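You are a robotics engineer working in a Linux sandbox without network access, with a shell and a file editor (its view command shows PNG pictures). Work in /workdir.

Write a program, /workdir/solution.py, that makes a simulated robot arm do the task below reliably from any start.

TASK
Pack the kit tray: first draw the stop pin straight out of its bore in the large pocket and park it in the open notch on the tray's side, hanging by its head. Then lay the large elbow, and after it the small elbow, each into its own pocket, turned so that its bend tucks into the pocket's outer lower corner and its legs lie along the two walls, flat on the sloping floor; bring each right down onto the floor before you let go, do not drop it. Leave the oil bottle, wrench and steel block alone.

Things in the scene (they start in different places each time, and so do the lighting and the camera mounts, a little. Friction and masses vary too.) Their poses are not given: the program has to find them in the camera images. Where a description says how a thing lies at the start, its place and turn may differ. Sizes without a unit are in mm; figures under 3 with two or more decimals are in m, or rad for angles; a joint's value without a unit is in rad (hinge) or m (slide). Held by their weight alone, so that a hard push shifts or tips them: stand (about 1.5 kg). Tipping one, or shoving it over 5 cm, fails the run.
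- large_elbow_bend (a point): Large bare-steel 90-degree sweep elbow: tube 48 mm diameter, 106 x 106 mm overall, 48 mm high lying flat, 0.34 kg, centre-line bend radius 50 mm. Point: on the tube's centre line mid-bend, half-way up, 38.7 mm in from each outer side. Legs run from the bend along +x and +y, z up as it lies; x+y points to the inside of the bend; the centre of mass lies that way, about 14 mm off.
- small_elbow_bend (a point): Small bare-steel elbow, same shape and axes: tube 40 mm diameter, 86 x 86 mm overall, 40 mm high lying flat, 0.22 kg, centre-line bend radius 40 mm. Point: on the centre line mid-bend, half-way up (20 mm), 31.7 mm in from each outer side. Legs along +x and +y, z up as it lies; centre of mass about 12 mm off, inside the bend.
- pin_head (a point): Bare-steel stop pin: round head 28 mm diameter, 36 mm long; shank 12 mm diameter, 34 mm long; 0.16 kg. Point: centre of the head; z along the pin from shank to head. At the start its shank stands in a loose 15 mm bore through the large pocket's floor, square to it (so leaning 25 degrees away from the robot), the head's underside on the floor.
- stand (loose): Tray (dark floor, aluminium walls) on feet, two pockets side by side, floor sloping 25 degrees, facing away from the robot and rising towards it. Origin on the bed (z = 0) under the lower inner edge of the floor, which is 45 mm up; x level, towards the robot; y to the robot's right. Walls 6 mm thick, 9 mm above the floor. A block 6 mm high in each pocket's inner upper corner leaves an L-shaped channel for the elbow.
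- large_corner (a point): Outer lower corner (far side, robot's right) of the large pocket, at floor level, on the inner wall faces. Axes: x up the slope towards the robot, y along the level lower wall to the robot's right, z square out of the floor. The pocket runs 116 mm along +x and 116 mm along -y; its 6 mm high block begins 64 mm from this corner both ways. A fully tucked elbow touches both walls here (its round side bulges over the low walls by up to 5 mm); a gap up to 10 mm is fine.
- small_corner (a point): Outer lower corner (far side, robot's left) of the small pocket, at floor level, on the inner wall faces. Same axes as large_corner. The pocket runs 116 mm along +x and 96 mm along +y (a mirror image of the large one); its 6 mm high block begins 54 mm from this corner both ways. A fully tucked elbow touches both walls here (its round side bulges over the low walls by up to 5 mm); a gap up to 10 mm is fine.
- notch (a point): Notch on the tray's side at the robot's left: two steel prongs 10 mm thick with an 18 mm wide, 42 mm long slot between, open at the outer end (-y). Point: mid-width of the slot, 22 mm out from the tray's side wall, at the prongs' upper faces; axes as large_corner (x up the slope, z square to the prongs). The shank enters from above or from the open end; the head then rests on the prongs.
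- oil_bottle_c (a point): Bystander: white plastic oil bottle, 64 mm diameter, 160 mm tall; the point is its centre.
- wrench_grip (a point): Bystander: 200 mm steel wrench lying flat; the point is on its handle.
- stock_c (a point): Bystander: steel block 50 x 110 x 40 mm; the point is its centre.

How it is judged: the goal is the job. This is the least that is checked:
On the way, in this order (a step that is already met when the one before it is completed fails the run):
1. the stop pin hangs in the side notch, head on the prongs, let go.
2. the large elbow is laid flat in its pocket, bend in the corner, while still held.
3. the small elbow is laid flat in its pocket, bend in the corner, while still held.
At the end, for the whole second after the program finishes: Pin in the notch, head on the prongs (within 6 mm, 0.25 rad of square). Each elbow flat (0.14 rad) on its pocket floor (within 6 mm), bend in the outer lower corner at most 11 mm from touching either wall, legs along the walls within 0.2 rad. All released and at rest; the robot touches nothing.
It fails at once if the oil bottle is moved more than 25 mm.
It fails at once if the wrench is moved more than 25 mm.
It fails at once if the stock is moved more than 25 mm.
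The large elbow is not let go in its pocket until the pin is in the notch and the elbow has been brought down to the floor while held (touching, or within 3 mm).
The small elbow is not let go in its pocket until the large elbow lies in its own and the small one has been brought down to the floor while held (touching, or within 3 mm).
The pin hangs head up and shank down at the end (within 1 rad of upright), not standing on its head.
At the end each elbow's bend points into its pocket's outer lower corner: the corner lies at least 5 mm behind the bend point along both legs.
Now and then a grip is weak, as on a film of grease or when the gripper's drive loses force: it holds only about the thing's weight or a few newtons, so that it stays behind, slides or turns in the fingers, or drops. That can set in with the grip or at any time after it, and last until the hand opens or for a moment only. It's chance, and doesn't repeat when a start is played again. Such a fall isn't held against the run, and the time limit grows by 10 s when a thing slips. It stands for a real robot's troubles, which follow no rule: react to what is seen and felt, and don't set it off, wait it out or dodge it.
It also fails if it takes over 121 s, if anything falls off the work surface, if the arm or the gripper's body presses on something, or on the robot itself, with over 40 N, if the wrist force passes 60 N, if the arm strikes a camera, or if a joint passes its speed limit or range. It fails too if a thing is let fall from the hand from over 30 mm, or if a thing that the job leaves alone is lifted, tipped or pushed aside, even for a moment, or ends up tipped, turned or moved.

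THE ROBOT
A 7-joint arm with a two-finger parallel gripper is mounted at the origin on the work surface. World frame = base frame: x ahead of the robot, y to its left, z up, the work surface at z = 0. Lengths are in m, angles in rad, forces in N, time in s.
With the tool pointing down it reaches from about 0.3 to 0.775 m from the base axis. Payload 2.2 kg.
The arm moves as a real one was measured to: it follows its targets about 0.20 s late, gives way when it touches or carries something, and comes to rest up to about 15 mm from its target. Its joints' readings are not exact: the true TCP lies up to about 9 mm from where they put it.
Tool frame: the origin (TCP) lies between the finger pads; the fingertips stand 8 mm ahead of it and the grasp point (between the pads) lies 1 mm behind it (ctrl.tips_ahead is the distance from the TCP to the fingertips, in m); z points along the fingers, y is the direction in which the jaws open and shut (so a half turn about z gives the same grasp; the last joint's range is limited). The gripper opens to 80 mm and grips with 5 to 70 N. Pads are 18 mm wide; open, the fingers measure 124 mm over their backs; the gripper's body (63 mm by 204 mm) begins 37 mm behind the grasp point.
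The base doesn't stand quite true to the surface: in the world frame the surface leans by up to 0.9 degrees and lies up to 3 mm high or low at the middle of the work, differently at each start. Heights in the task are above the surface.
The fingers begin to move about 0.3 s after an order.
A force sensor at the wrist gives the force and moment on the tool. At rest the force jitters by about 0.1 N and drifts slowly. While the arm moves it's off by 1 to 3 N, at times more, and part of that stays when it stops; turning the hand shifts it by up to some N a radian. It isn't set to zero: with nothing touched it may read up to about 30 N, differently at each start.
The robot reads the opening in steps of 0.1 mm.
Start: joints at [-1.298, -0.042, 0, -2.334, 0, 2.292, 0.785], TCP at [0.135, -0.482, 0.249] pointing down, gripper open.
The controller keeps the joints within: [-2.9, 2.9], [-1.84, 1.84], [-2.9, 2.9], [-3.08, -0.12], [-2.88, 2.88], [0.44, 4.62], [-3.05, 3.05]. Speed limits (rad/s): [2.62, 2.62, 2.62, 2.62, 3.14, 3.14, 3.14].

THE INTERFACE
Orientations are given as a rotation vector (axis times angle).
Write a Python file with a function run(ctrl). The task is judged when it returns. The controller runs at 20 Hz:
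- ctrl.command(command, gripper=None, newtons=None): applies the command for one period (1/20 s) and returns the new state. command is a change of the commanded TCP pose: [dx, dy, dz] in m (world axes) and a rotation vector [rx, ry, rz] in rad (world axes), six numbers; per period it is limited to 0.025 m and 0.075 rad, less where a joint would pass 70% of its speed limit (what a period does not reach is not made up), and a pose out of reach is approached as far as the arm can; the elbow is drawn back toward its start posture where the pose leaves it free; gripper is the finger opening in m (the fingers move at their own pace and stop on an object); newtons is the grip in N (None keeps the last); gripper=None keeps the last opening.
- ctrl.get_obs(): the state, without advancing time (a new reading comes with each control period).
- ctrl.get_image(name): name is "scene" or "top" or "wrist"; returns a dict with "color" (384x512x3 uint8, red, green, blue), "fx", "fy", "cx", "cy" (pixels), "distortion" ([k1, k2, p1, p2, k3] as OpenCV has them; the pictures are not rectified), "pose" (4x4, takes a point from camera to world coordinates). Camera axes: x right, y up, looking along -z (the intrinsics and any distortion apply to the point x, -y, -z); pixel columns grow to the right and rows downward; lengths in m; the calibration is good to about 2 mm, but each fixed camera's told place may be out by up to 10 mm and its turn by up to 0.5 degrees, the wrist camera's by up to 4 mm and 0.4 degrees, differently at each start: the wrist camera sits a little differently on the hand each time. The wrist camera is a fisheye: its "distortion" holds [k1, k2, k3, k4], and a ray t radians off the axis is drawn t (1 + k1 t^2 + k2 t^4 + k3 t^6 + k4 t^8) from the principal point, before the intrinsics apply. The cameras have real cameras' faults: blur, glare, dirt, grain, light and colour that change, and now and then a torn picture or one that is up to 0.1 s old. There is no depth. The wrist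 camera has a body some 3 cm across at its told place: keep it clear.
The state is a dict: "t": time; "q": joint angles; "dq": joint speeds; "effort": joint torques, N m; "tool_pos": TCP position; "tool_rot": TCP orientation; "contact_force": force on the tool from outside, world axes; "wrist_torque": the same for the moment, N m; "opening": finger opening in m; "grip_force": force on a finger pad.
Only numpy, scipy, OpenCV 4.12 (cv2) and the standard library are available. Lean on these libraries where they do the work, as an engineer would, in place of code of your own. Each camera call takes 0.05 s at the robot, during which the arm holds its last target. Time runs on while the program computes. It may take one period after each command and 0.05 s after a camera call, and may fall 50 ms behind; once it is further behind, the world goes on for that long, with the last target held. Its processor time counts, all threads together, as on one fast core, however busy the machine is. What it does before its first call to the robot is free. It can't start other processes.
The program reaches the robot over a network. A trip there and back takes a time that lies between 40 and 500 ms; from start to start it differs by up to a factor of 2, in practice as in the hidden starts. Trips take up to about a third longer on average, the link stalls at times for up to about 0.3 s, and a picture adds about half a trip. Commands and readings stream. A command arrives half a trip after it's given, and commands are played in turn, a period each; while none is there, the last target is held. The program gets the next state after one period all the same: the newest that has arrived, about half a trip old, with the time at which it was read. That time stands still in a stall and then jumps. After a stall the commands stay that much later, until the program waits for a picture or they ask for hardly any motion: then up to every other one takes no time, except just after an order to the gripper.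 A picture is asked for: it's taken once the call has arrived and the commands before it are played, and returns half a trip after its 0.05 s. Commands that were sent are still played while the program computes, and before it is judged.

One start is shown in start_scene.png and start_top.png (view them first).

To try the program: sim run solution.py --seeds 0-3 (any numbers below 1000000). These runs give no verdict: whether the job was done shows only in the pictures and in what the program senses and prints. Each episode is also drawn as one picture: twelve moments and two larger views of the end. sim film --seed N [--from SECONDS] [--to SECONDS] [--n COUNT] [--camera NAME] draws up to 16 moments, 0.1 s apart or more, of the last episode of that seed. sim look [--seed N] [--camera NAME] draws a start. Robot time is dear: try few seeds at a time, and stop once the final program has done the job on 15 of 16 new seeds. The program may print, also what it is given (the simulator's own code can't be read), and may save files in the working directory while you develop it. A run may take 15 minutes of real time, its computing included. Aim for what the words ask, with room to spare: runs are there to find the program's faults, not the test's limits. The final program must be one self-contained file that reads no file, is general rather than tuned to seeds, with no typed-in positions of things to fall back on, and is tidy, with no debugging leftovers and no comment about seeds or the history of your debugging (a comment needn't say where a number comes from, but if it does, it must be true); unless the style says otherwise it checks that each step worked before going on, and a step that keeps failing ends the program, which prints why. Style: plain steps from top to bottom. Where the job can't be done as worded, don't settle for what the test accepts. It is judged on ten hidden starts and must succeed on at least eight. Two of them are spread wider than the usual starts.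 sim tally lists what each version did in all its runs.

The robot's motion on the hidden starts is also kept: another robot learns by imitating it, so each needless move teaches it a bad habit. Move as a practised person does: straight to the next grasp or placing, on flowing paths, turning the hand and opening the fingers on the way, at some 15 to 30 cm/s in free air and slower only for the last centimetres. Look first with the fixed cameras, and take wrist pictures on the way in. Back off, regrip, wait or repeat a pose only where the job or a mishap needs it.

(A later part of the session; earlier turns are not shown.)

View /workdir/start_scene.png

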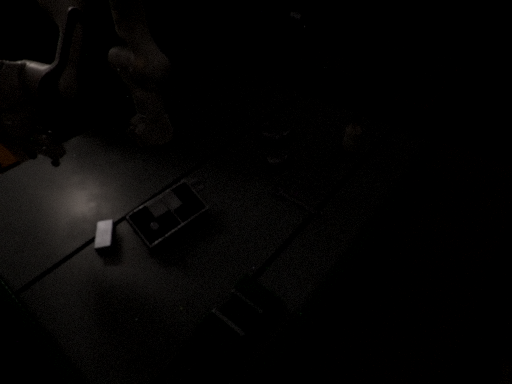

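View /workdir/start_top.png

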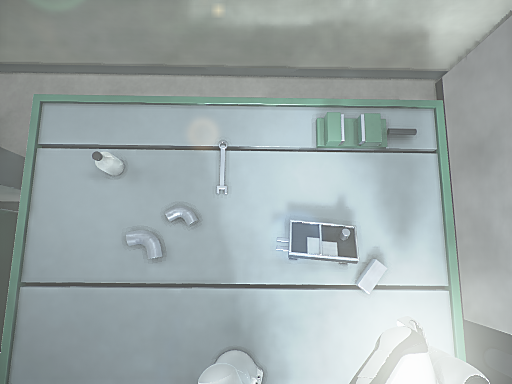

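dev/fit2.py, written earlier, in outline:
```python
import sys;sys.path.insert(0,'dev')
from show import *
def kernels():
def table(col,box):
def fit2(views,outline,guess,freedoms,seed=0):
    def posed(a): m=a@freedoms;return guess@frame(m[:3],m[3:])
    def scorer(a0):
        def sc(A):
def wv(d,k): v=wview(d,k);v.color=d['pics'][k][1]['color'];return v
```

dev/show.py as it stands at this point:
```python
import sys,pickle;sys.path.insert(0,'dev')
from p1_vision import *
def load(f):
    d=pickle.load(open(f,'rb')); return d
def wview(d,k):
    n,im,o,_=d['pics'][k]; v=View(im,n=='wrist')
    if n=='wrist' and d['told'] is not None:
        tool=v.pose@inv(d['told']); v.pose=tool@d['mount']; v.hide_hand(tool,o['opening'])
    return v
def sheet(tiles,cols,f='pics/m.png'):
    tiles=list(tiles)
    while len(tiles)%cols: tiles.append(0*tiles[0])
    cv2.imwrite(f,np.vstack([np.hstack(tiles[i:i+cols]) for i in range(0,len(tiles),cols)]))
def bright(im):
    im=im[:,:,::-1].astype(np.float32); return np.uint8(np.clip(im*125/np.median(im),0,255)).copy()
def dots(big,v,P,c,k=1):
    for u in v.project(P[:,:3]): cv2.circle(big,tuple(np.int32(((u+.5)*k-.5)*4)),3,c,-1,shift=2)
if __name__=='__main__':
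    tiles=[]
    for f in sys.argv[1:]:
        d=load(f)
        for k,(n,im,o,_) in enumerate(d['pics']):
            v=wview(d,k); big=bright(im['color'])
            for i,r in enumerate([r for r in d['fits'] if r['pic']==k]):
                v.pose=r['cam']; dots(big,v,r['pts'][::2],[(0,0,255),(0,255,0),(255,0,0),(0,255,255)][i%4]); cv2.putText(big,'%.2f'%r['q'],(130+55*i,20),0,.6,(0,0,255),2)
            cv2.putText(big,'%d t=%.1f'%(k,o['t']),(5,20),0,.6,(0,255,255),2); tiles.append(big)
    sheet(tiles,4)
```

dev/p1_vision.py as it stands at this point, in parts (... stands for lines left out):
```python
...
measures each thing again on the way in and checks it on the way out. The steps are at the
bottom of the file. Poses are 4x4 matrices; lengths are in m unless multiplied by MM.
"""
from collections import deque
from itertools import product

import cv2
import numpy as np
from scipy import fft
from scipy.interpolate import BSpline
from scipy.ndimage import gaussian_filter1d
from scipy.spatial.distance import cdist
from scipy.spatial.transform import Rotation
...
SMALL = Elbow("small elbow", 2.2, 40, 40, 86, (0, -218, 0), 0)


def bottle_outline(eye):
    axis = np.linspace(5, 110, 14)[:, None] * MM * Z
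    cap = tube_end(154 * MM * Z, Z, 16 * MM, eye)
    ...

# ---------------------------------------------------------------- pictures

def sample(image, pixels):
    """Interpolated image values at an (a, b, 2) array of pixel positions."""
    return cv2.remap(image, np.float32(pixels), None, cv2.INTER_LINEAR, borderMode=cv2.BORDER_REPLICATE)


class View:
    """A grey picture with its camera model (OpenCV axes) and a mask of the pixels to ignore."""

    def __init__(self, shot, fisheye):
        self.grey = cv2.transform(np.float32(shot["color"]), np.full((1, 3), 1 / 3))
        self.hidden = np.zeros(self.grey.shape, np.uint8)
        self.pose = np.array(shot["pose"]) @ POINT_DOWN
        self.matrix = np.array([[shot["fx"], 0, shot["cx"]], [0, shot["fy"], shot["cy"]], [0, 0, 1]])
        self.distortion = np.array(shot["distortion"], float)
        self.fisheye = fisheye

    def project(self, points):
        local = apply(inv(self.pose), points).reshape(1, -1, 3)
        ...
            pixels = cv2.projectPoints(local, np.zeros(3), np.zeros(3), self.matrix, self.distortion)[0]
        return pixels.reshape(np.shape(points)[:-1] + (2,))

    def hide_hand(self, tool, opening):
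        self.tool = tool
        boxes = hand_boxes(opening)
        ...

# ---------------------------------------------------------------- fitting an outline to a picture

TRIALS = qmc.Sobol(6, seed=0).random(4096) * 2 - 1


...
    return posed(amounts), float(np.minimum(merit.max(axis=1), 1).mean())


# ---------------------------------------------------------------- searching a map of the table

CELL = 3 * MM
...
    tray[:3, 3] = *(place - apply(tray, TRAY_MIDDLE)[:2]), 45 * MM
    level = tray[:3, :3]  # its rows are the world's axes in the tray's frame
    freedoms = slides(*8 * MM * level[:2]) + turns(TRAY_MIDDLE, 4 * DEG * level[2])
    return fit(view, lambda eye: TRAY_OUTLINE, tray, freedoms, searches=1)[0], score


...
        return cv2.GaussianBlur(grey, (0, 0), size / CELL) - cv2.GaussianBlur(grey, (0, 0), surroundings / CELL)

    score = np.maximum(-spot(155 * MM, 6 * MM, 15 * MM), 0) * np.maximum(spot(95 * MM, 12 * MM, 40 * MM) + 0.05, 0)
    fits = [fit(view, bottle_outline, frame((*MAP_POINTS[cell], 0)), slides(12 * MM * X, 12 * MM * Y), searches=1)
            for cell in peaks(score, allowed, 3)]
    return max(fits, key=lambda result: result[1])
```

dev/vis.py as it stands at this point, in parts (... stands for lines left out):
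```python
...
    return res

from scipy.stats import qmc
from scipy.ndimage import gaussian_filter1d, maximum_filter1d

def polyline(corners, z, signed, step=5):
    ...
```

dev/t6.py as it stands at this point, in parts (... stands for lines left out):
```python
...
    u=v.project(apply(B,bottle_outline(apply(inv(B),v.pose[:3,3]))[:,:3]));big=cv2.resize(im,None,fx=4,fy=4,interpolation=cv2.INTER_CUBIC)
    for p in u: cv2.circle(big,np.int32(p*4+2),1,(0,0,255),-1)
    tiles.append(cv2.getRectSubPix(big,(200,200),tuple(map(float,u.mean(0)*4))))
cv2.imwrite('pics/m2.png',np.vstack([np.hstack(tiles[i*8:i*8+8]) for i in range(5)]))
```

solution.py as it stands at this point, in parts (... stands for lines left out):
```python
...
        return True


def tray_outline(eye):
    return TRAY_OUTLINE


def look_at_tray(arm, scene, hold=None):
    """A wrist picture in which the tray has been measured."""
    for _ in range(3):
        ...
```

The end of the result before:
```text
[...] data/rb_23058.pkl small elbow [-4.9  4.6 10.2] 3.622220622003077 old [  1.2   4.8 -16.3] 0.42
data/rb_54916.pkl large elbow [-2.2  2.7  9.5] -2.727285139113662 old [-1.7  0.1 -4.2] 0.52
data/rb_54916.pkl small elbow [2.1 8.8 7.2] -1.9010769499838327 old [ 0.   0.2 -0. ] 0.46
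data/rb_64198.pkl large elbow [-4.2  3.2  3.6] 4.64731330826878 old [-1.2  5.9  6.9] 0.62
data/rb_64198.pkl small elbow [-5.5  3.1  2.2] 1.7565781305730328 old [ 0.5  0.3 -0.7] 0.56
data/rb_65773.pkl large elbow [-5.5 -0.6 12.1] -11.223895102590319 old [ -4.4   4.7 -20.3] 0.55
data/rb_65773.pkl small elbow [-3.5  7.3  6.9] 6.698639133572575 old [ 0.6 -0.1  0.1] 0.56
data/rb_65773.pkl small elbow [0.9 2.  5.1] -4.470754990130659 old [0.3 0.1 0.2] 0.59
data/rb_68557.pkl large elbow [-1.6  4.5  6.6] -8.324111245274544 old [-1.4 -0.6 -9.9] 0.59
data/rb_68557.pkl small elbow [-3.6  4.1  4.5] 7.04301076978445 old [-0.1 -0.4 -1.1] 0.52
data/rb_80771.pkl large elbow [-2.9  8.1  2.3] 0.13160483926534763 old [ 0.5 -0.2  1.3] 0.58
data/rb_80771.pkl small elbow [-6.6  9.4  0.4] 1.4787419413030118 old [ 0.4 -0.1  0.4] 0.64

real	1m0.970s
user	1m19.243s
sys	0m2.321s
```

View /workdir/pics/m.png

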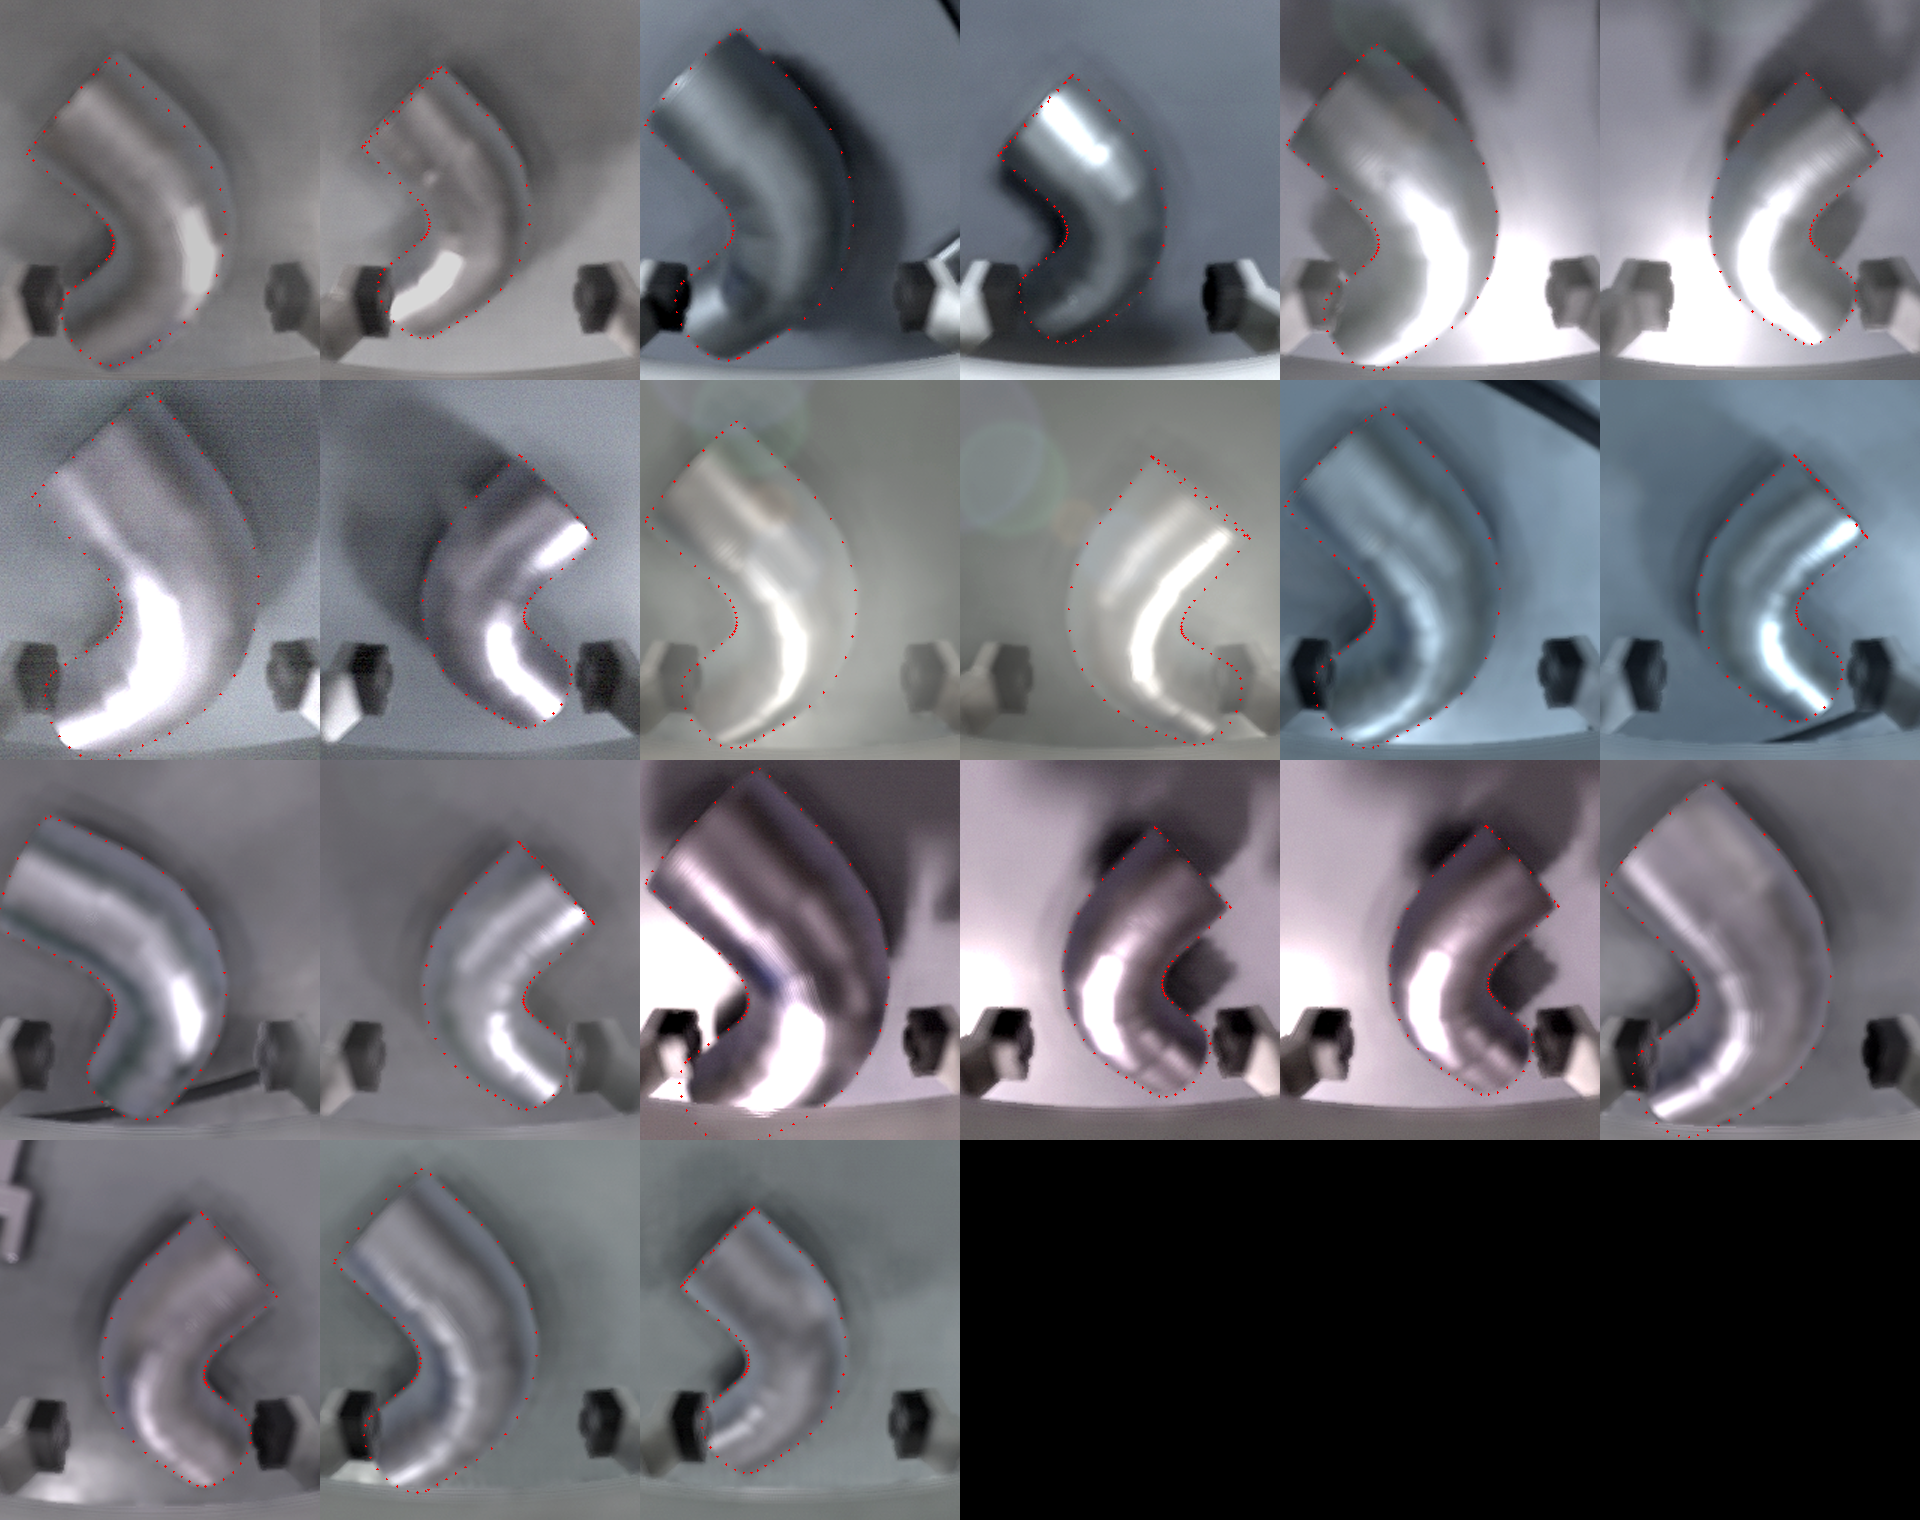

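```bash
cd /workdir; cat > dev/bench.py <<'E'
import os;os.environ['OPENBLAS_NUM_THREADS']='1'
import fit2 as F
from fit2 import *
from multiprocessing import Pool
cv2.setNumThreads(1);G=pickle.load(open('data/gt.pkl','rb'));DD={f:load(f) for f in {g[0] for g in G}};B=dict(PR)
def job(a):
    p,i=a;F.PR.update({**B,**p});f,k,name,P,_=G[i];e=LARGE if 'large' in name else SMALL;r=np.random.default_rng(i);out=[]
    for j in(0,0,1):
        v=wv(DD[f],k+j);g=P@frame(r.normal(0,1,3)*(.005,.005,.0025),r.normal(0,5)*DEG*Z);R,q=fit2([v],e.outline,g,table_free(e,15,5,15));D=inv(P)@R
        g2=P@frame((.02,-.02,0),1.5*Z)
        out.append((np.linalg.norm(D[:2,3])*1e3,abs(D[2,3])*1e3,abs(turn_of(D)[2])/DEG,q))
    return out
if __name__=='__main__':
  np.set_printoptions(precision=2,suppress=True,linewidth=200)
  with Pool(4) as pool:
    for p in eval(sys.argv[1]):
        R=np.array(pool.map(job,[(p,i) for i in range(len(G))]));bad=(R[...,0]>3)|(R[...,1]>4)|(R[...,2]>4);print(R.mean((0,1)),R.max((0,1))[:3],bad.sum(),np.where(bad.any(1))[0],p,flush=True)
E
time python3 dev/bench.py "[{},dict(along=1.5),dict(along=4.5),dict(chroma=0),dict(chroma=4),dict(sharp=0),dict(fine=1.8),dict(fine=1.),dict(rel=0),dict(rel=.7),dict(floor=.1,k=.5),dict(pw=2),dict(prior=.04),dict(wide=2.5)]"
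```

```text
[0.79 0.91 0.52 0.55] [3.53 3.56 2.6 ] 4 [ 0  7 17] {}
[0.91 1.09 0.55 0.55] [4.29 5.51 2.49] 7 [ 0  7 11 14 17] {'along': 1.5}
[0.93 1.02 0.52 0.54] [7.36 5.56 5.58] 4 [ 7 11 18] {'along': 4.5}
[1.01 1.16 0.58 0.55] [7.31 5.36 5.55] 6 [ 0  7 11 17 18] {'chroma': 0}
[0.76 0.89 0.54 0.54] [3.58 3.45 2.61] 3 [ 7 17] {'chroma': 4}
[1.2  1.37 0.74 0.57] [12.58  4.71  3.25] 9 [ 0  3 11 14] {'sharp': 0}
[0.9  1.07 0.58 0.53] [5.09 3.37 3.78] 3 [ 7 11 17] {'fine': 1.8}
[0.85 0.85 0.49 0.56] [3.45 4.35 2.53] 4 [ 0  7 17] {'fine': 1.0}
[0.91 1.03 0.53 0.64] [4.67 5.79 2.85] 7 [ 0  7 11 14 17] {'rel': 0}
[0.88 0.9  0.55 0.47] [7.36 5.56 5.58] 5 [ 0  7 17 18] {'rel': 0.7}
[0.92 0.92 0.54 0.64] [6.25 3.56 2.85] 6 [ 0  7 17 18] {'floor': 0.1, 'k': 0.5}
[0.89 0.91 0.54 0.61] [4.56 4.31 2.5 ] 4 [ 0  7 11] {'pw': 2}
[0.76 0.98 0.48 0.55] [3.48 3.79 2.39] 2 [0 7] {'prior': 0.04}
[0.79 0.9  0.48 0.51] [3.83 4.64 2.56] 6 [ 0  7 17 18] {'wide': 2.5}

real	2m50.850s
user	9m53.421s
sys	0m9.614s
```

```bash
cd /workdir; python3 - <<'E'
s=open('dev/p1_vision.py').read()
s=s.replace("from collections import deque\n","from collections import deque\nfrom functools import cached_property\n")
s=s.replace('''        self.grey = cv2.transform(np.float32(shot["color"]), np.full((1, 3), 1 / 3))
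''','''        self.channels = cv2.transform(np.float32(shot["color"]), np.array([[1 / 3, 1 / 3, 1 / 3], [1.7, -1.7, 0]]))
        self.grey = np.ascontiguousarray(self.channels[..., 0])  # the other channel is red against green
''').replace('"""A grey picture with','"""A picture with').replace("self.fisheye = fisheye\n","self.fisheye, self.tool = fisheye, None\n")
s=s.replace('''    def hide_hand(''','''    @cached_property
    def edges(self):
        """For each direction, how clear a sharp step each pixel is on (-1 to 1); smooth shading gives 0."""
        fine, wide = (cv2.GaussianBlur(self.channels, (0, 0), blur) for blur in (1.1, 3.4))
        both = cv2.merge([fine, fine - wide])
        dx, dy = (cv2.Sobel(both, -1, *order, scale=1 / 8) for order in ((1, 0), (0, 1)))
        steps = []
        for angle in np.arange(DIRECTIONS) * np.pi / DIRECTIONS:
            c, s = np.cos(angle), np.sin(angle)
            along = cv2.line(np.zeros((9, 9), np.float32), *np.int32(4.5 + 4 * np.array([(-s, c), (s, -c)])), 1)
            grey, tint, sharp_grey, sharp_tint = cv2.split(cv2.filter2D(cv2.addWeighted(dx, c, dy, s, 0), -1, along / along.sum()))
            grey_step = np.clip(sharp_grey, np.minimum(grey, 0), np.maximum(grey, 0))
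            tint_step = np.clip(sharp_tint, np.minimum(tint, 0), np.maximum(tint, 0))
            steps.append(np.copysign(cv2.magnitude(grey_step, tint_step), grey))
        steps = np.array(steps)
        strongest = np.abs(steps).max(axis=0)
        faint = 0.3 + np.median(strongest[::4, ::4]) + 0.3 * np.sqrt(cv2.GaussianBlur(strongest ** 2, (0, 0), 5))
        return steps / (np.abs(steps) + faint)

    def sees(self, pixels):
        inside = np.all((pixels > 4) & (pixels < np.array(self.grey.shape[::-1]) - 4), axis=-1)
        return inside & (sample(self.hidden, pixels.reshape(len(pixels), -1, 2)).reshape(inside.shape) == 0)

    def hide_hand(''')
s=s.replace("def sample(image","DIRECTIONS = 12\n\n\ndef sample(image")
a=s.index("def fit(");b=s.index("# ---------------------------------------------------------------- searching a map")
s=s[:a]+'''def moved(pose, freedoms, amounts):
    motion = amounts @ np.array(freedoms)
    return pose @ frame(motion[:3], motion[3:])


def linearise(view, outline, pose, freedoms):
    """An outline's visible pixels, their normals and signs, and how each freedom moves the pixels."""
    edges = outline(apply(inv(pose), view.pose[:3, 3]))
    points = edges[:, :3]
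    nudged = [apply(moved(pose, freedoms, step), points) for step in 0.02 * np.eye(len(freedoms))]
    pixels = view.project([apply(pose, points), apply(pose, points + MM * edges[:, 3:6])] + nudged)
    seen = view.sees(pixels[0])
    pixels = pixels[:, seen]
    normals = (pixels[1] - pixels[0] + 1e-9)[:, ::-1] * (1, -1)  # shorter where the edge is foreshortened
    return pixels[0], normals, edges[seen, 6], (pixels[2:] - pixels[0]) / 0.02


def fit(view, outline, guess, freedoms):
    """Search for the pose that puts an outline on the picture's edges; returns it and a score below 1.

    outline(eye) gives the edge points in the thing's frame. Each freedom is the largest slide or
    turn expected from the guess, in that frame. The best trials are kept and varied ever less.
    """
    count, (rows, columns) = len(freedoms), view.grey.shape
    centre = np.zeros(count)
    kept = centre[None]
    for stage, (spread, tries, keep) in enumerate([(1, 4096, 32), (0.25, 64, 16), (0.15, 96, 8), (0.1, 96, 2),
                                                   (0.06, 128, 1), (0.04, 256, 1)]):
        if stage in (0, 4):
            centre = kept[0]
            pixels, normals, signs, rates = linearise(view, outline, moved(guess, freedoms, centre), freedoms)
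            if len(pixels) < 20:
                return guess, 0.0
            direction = np.int32(np.round(np.arctan2(normals[:, 1], normals[:, 0]) / np.pi * DIRECTIONS)) % (2 * DIRECTIONS)
            signs = np.float32(np.where(direction < DIRECTIONS, signs, -signs))
            lengths = np.linalg.norm(normals, axis=1)
            weights = np.float32(mean_over(np.minimum(lengths, np.median(lengths))))
        trials = (kept[:, None] + spread * TRIALS[:tries, :count]).reshape(-1, count)
        at = np.int32(np.tensordot(np.float32(trials - centre), np.float32(rates), 1) + np.float32(pixels + 0.5))
        found = view.edges[direction % DIRECTIONS, at[..., 1].clip(0, rows - 1), at[..., 0].clip(0, columns - 1)]
        scores = np.where(signs == 0, np.abs(found), signs * found) @ weights
        order = np.argsort(0.03 * np.sum(trials ** 2, axis=1) - scores)
        kept = trials[order[:keep]]
    return moved(guess, freedoms, kept[0]), float(scores[order[0]])


def polish(view, outline, pose, freedoms):
    """Refine a high-contrast outline by least squares; returns the pose and the share of it on an edge."""
    smooth = cv2.GaussianBlur(view.grey, (0, 0), 1.0)
    offsets, count = np.arange(-24, 25) / 2, len(freedoms)
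    amounts, bloom = np.zeros(count), 0.0  # bloom: bright areas look a little larger than they are
    for window in (3.0, 2.5, 2.0, 1.5, 1.5):
        pixels, normals, signs, rates = linearise(view, outline, moved(pose, freedoms, amounts), freedoms)
        if len(pixels) < 20:
            return pose, 0.0
        normals, signs = unit(normals), signs[:, None]
        line = pixels[:, None] + offsets[:, None] * normals[:, None]
        grey = sum(sample(smooth, line + k * normals[:, None, ::-1] * (1, -1)) for k in (-2, 0, 2)) / 3
        slope = 2 * gaussian_filter1d(grey, 1.0, order=1)
        strength = np.where(signs == 0, np.abs(slope), signs * slope) / np.sqrt(gaussian_filter1d(slope ** 2, 8) + 0.4)
        merit = (np.clip(strength, 0, 1.5) * (strength == maximum_filter1d(strength, 3))
                 * np.exp(-0.5 * ((offsets - bloom * signs) / window) ** 2))
        weights, misses = np.sqrt(merit.max(axis=1)), offsets[merit.argmax(axis=1)]
        design = np.vstack([np.c_[np.sum(rates * normals, axis=2).T, signs] * weights[:, None], 2.5 * np.eye(count + 1)])
        solution = np.linalg.lstsq(design, np.r_[misses * weights, -2.5 * amounts, 0], rcond=None)[0]
        amounts, bloom = amounts + solution[:count], solution[count]
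    return moved(pose, freedoms, amounts), float(np.minimum(merit.max(axis=1), 1).mean())


'''+s[b:]
s=s.replace("import gaussian_filter1d","import gaussian_filter1d, maximum_filter1d")
s=s.replace("TRIALS = qmc.Sobol(6, seed=0).random(4096) * 2 - 1","TRIALS = np.vstack([np.zeros(6), qmc.Sobol(6, rng=0).random(4096) * 2 - 1])")
s=s.replace("lambda eye: TRAY_OUTLINE, tray, freedoms, searches=1)","tray_outline, tray, freedoms)").replace("12 * MM * Y), searches=1)","12 * MM * Y))")
s=s.replace("def bottle_outline","def tray_outline(eye):\n    return TRAY_OUTLINE\n\n\ndef bottle_outline")
open('dev/p1_vision.py','w').write(s)
E
cat > dev/t9.py <<'E'
import os;os.environ['OPENBLAS_NUM_THREADS']='1'
import sys,glob,time;sys.path.insert(0,'dev')
from show import *
cv2.setNumThreads(1);np.set_printoptions(precision=1,suppress=True,linewidth=220)
def rel(a,b): D=inv(a)@b; return np.r_[D[:3,3]*1e3,turn_of(D)/DEG]
G=pickle.load(open('data/gt.pkl','rb'));tl=[];tp=[];r=np.random.default_rng(0)
def tile(d,k,v,P,out,box,L):
    big=cv2.resize(bright(d['pics'][k][1]['color']),None,fx=box[4],fy=box[4],interpolation=cv2.INTER_CUBIC);dots(big,v,apply(P,out(apply(inv(P),v.pose[:3,3]))[::2,:3]),(0,0,255),box[4]);L.append(big[box[0]:box[1],box[2]:box[3]])
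for f,k,name,P,g0 in G:
    d=load(f);e=LARGE if 'large' in name else SMALL;n=dict(d['notes'])[k+1];hold=n['hold']
    v=wview(d,k);t=time.time();v.edges;t1=time.time();fr=slides(15*MM*X,15*MM*Y,5*MM*Z)+turns(e.centre/2,15*DEG*Z)
    R,q=fit(v,e.outline,shifted(g0,.004*Z),fr);t2=time.time();wrong=[fit(v,e.outline,P@frame(o,a*Z),fr)[1] for o,a in(((0,0,0),1.5),((.06,-.06,0),0),((0,0,0),3))]
    print(f[-12:],name[:5],'%.2f %.2f'%(t1-t,t2-t1),rel(P,R)[[0,1,2,5]],'%.2f wrong %.2f'%(q,max(wrong)),end=' ')
    T=[x for x in d['fits'] if x['pic']==k+3 and not x['thing']]
    if not T: print();continue
    truth=inv(wview(d,k+2).tool)@P; v=wview(d,k+3);g=v.tool@inv(hold);H=hold[:3,:3]
    g=v.tool@inv(hold)@frame(Z*(hold@truth)[2,3])
    R,q=fit(v,e.outline,g,slides(8*MM*Z,1.5*MM*H[:,1])+turns(hold[:3,3],20*DEG*H[:,1],10*DEG*H[:,0])+turns(e.centre,12*DEG*Z));q0=fit(v,e.outline,g,slides(4*MM*Z,1.5*MM*H[:,1])+turns(e.centre,6*DEG*Z))[1]
    print('| held',rel(g,R),'%.2f %.2f'%(q,q0),end=' ');tile(d,k+3,v,R,e.outline,(80,340,130,420,1),tl)
    v=wview(d,k+4);T=[x for x in d['fits'] if x['pic']==k+4 and not x['thing']] or T;g=T[-1]['pose']@e.seats()[0][1]
    R,q=fit(v,e.outline,g,slides(12*MM*X,12*MM*Y,2*MM*Z)+turns(e.centre/2,15*DEG*Z));print('| laid',rel(g,R)[[0,1,2,5]],'%.2f'%q);tile(d,k+4,v,R,e.outline,(60,320,130,420,1),tl)
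sheet(tl,6)
for f in sorted(glob.glob('data/rb*.pkl')):
    d=load(f);hold=[n for k,n in d['notes'] if 'pinhold' in n][0]['pinhold'];T=lambda k:[x for x in d['fits'] if x['pic']==k and not x['thing']][-1]
    v=wview(d,2);P,q=fit(v,PIN.head_outline,T(2)['pose']@frame(BORE),slides(3*MM*X,3*MM*Y));print(f[-12:],rel(T(2)['pose'],P)[:2],'%.2f'%q,end=' ')
    g=[x for x in d['fits'] if x['pic']==2][0]['guess'];t,q=fit(v,tray_outline,g,slides(30*MM*X,30*MM*Y,20*MM*Z)+turns(TRAY_MIDDLE,3*DEG*Z));t,q2=polish(v,tray_outline,t,slides(*6*MM*np.eye(3))+turns(TRAY_MIDDLE,*1.5*DEG*np.eye(3)));print('tray %.1f %.2f %.2f'%(abs(rel(T(2)['pose'],t)).max(),q,q2),end=' ')
    v=wview(d,3);g=v.tool@inv(hold);P,q=fit(v,PIN.outline,g,slides(4*MM*X,1*MM*Y,8*MM*Z)+turns(hold[:3,3],20*DEG*Y));print('| held',rel(g,P)[[0,2,4]],'tip',(apply(inv(g)@P,-PIN.shank*Z))*1e3,'%.2f'%q,end=' ');tile(d,3,v,P,PIN.outline,(560,1020,690,930,3),tp)
    print('absent %.2f %.2f'%(fit(v,PIN.head_outline,T(3)['pose']@frame(BORE),slides(3*MM*X,3*MM*Y))[1],fit(wview(d,2),PIN.head_outline,T(2)['pose']@frame(NOTCH),slides(8*MM*X,8*MM*Y))[1]),end=' ')
    v=wview(d,4);g=T(4)['pose']@frame(NOTCH);P,q=fit(v,PIN.head_outline,g,slides(8*MM*X,8*MM*Y));print('| parked',rel(g,P)[:2],'%.2f'%q, 'table z',((T(4)['pose']@frame(NOTCH))[2,3]-.045-.085*np.sin(SLOPE))*1e3);tile(d,4,v,P,PIN.head_outline,(460,920,690,930,3),tp)
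sheet(tp,8,'pics/m2.png')
E
python3 dev/t9.py
```

View /workdir/pics/m.png

View /workdir/pics/m2.png

```text
ra_48823.pkl large 0.50 0.02 [ 0.8 -2.6  3.6 -1.2] 0.52 wrong 0.33 | held [-0.7  0.6 -0.5 -5.1 -3.7 -1.2] 0.49 0.50 | laid [6.3 2.6 0.  0. ] 0.40
ra_48823.pkl small 0.07 0.03 [-0.7  0.1 -0.7 -0.1] 0.57 wrong 0.32 | held [ 1.6 -2.2  0.1  3.1  0.8  3.9] 0.67 0.69 | laid [-6.5 -0.8  0.3 -1.8] 0.63
ra_79067.pkl large 0.08 0.03 [-0.  -0.4  1.  -0. ] 0.54 wrong 0.32 | held [-1.9  0.9  0.1 -2.9  1.5 -2.3] 0.68 0.67 | laid [-2.4 -4.8  0.4  1.4] 0.61
ra_79067.pkl small 0.08 0.03 [-1.   1.3  2.3 -2.3] 0.57 wrong 0.31 | held [ 3.9 -4.9 -7.7  4.9 -3.6  8.9] 0.44 0.48 | laid [-7.   0.7  0.2 -4.2] 0.61
rb_13354.pkl large 0.07 0.02 [ 0.9 -0.3  0.1 -1.3] 0.59 wrong 0.30 | held [-1.3 -0.3  2.4 -0.4 -1.  -0.8] 0.69 0.69 | laid [-1.  -5.8 -0.2  2.4] 0.67
rb_13354.pkl small 0.07 0.02 [ 0.1 -0.  -0.2  0.1] 0.58 wrong 0.34 | held [ 0.8 -1.2  3.2  0.3 -2.   2.1] 0.68 0.66 | laid [-6.9  1.  -0.8 -6.4] 0.60
rb_20770.pkl large 0.08 0.03 [-0.6  0.1 -1.8  0. ] 0.48 wrong 0.36 | held [ 1.5 -1.3 -0.9  4.2  2.6  2.3] 0.49 0.46 | laid [-1.2 -5.9  0.7  2.2] 0.58
rb_20770.pkl small 0.07 0.03 [-3.4  0.   1.1  2. ] 0.49 wrong 0.35 | held [-0.1 -1.1  1.4 -0.5  1.8  1. ] 0.62 0.61 | laid [-6.3  0.2 -0.  -5. ] 0.58
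rb_23058.pkl large 0.08 0.02 [ 0.1 -0.1 -0.4  0.1] 0.58 wrong 0.32 | held [-0.6 -0.2 -0.7  1.2 -2.2 -0.3] 0.72 0.73 | laid [ 0.3 -6.6  0.1  3.6] 0.61
rb_23058.pkl small 0.08 0.03 [ 0.8 -1.1 -4.3 -1.6] 0.42 wrong 0.33 | held [-0.4  0.1 -5.1 -5.  -8.6 -0.5] 0.66 0.55 | laid [-10.2   2.4   0.4  -6.1] 0.58
rb_54916.pkl large 0.08 0.02 [-0.5 -0.4 -2.1  0.7] 0.59 wrong 0.30 | held [ 0.6 -1.9 -0.9  6.6 -0.   2. ] 0.56 0.55 | laid [ 1.  -7.4  0.1  4.2] 0.61
rb_54916.pkl small 0.08 0.03 [-3.3 -0.4 -3.5  1.2] 0.44 wrong 0.42 | held [ 0.7 -1.4  2.9 -1.7  4.5  2.2] 0.73 0.66 | laid [-7.1  0.7  0.2 -4.9] 0.60
rb_64198.pkl large 0.08 0.02 [-0.3 -0.4  0.2 -0.2] 0.67 wrong 0.31 | held [ 4.  -3.8 -0.3 -0.1  3.9  6.2] 0.49 0.42 | laid [  6.9 -10.7  -1.1  10.5] 0.67
rb_64198.pkl small 0.08 0.03 [-0.1  0.1 -0.6 -0.2] 0.54 wrong 0.38 | held [-0.8 -0.6  1.8 -0.2  0.4 -0.1] 0.75 0.75 | laid [-6.9  1.5 -0.6 -6.9] 0.67
rb_65773.pkl large 0.07 0.02 [ 0.  -0.5 -4.1  1.5] 0.62 wrong 0.31 | held [ 0.4 -1.7 -0.5 -0.9  4.   1.7] 0.42 0.43 | laid [  7.7 -11.   -0.1  11. ] 0.59
rb_65773.pkl small 0.08 0.02 [-0.3  0.5 -0.6 -0.6] 0.56 wrong 0.38 
rb_65773.pkl small 0.07 0.02 [ 0.1  0.4 -0.7 -0.3] 0.60 wrong 0.35 | held [-0.1 -0.9 -0.6  1.2  6.1  0.8] 0.69 0.69 | laid [-6.4  1.2 -0.9 -6.5] 0.61
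rb_68557.pkl large 0.08 0.03 [ 0.2 -1.2 -1.   1. ] 0.65 wrong 0.29 | held [-0.2 -2.2 -3.9  7.1  7.3  1.6] 0.38 0.52 | laid [-1.3 -5.5  0.9  2.3] 0.64
rb_68557.pkl small 0.08 0.03 [ 0.1  0.2 -0.8  0.3] 0.51 wrong 0.34 | held [-0.6 -0.1 -2.  -3.2 -6.3 -0.5] 0.71 0.69 | laid [-7.5  2.2 -0.5 -7.6] 0.61
rb_80771.pkl large 0.08 0.03 [-0.1 -0.5  0.9 -0.1] 0.64 wrong 0.32 | held [-0.7  0.6  0.5 -1.6 -3.7 -1.1] 0.71 0.68 | laid [-2.7 -4.4  0.4  1.1] 0.69
rb_80771.pkl small 0.08 0.03 [-0.4 -0.4  1.3  0. ] 0.66 wrong 0.31 | held [ 1.2 -2.5 -3.6  3.7 -0.6  3.8] 0.63 0.66 | laid [-3.7 -2.   0.1 -0.4] 0.64
rb_13354.pkl [ 37.8 -39.4] 0.70 tray 0.1 0.70 0.90 | held [ 2.5 -3.1 -2.1] tip [  3.7   0.  -37.1] 0.62 absent 0.43 0.34 | parked [-3.5  1.8] 0.53 table z 3.6635552265517344
rb_20770.pkl [ 38.  -39.4] 0.67 tray 0.1 0.67 0.94 | held [ 1.5  4.1 -1. ] tip [  2.1  -0.5 -29.9] 0.50 absent 0.44 0.31 | parked [-3.2  1.1] 0.60 table z 6.549416129555604
rb_23058.pkl [ 37.  -39.1] 0.62 tray 0.1 0.73 0.94 | held [2.9 0.3 0.2] tip [  2.8  -0.7 -33.7] 0.52 absent 0.32 0.40 | parked [-4.5  1. ] 0.49 table z 4.117331905497096
rb_54916.pkl [ 37.6 -39.3] 0.69 tray 0.0 0.75 0.92 | held [2.5 1.2 0.5] tip [  2.2  -0.1 -32.8] 0.58 absent 0.38 0.32 | parked [-3.1  1.5] 0.53 table z 4.958021785432185
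rb_64198.pkl [ 37.7 -39.4] 0.70 tray 0.0 0.73 0.91 | held [3.4 0.9 1.3] tip [  2.6   0.1 -33. ] 0.57 absent 0.37 0.30 | parked [-1.6  4.4] 0.57 table z 3.457541476017609
rb_65773.pkl [ 37.8 -39.7] 0.69 tray 0.1 0.73 0.96 | held [ 2.6  1.2 -0.1] tip [  2.7  -0.  -32.8] 0.51 absent 0.35 0.34 | parked [-2.8  2.5] 0.55 table z 2.56983124853212
rb_68557.pkl [ 37.6 -39.2] 0.71 tray 0.0 0.75 0.95 | held [ 1.9  2.5 -0.8] tip [  2.3  -0.3 -31.5] 0.54 absent 0.37 0.28 | parked [-1.8  3.6] 0.52 table z 0.41351202002871956
rb_80771.pkl [ 37.6 -39.5] 0.69 tray 0.1 0.73 0.92 | held [ 2.1 -0.2 -1.2] tip [  2.9  -0.2 -34.2] 0.56 absent 0.36 0.29 | parked [-5.3  2.9] 0.54 table z 7.831733653956868
```

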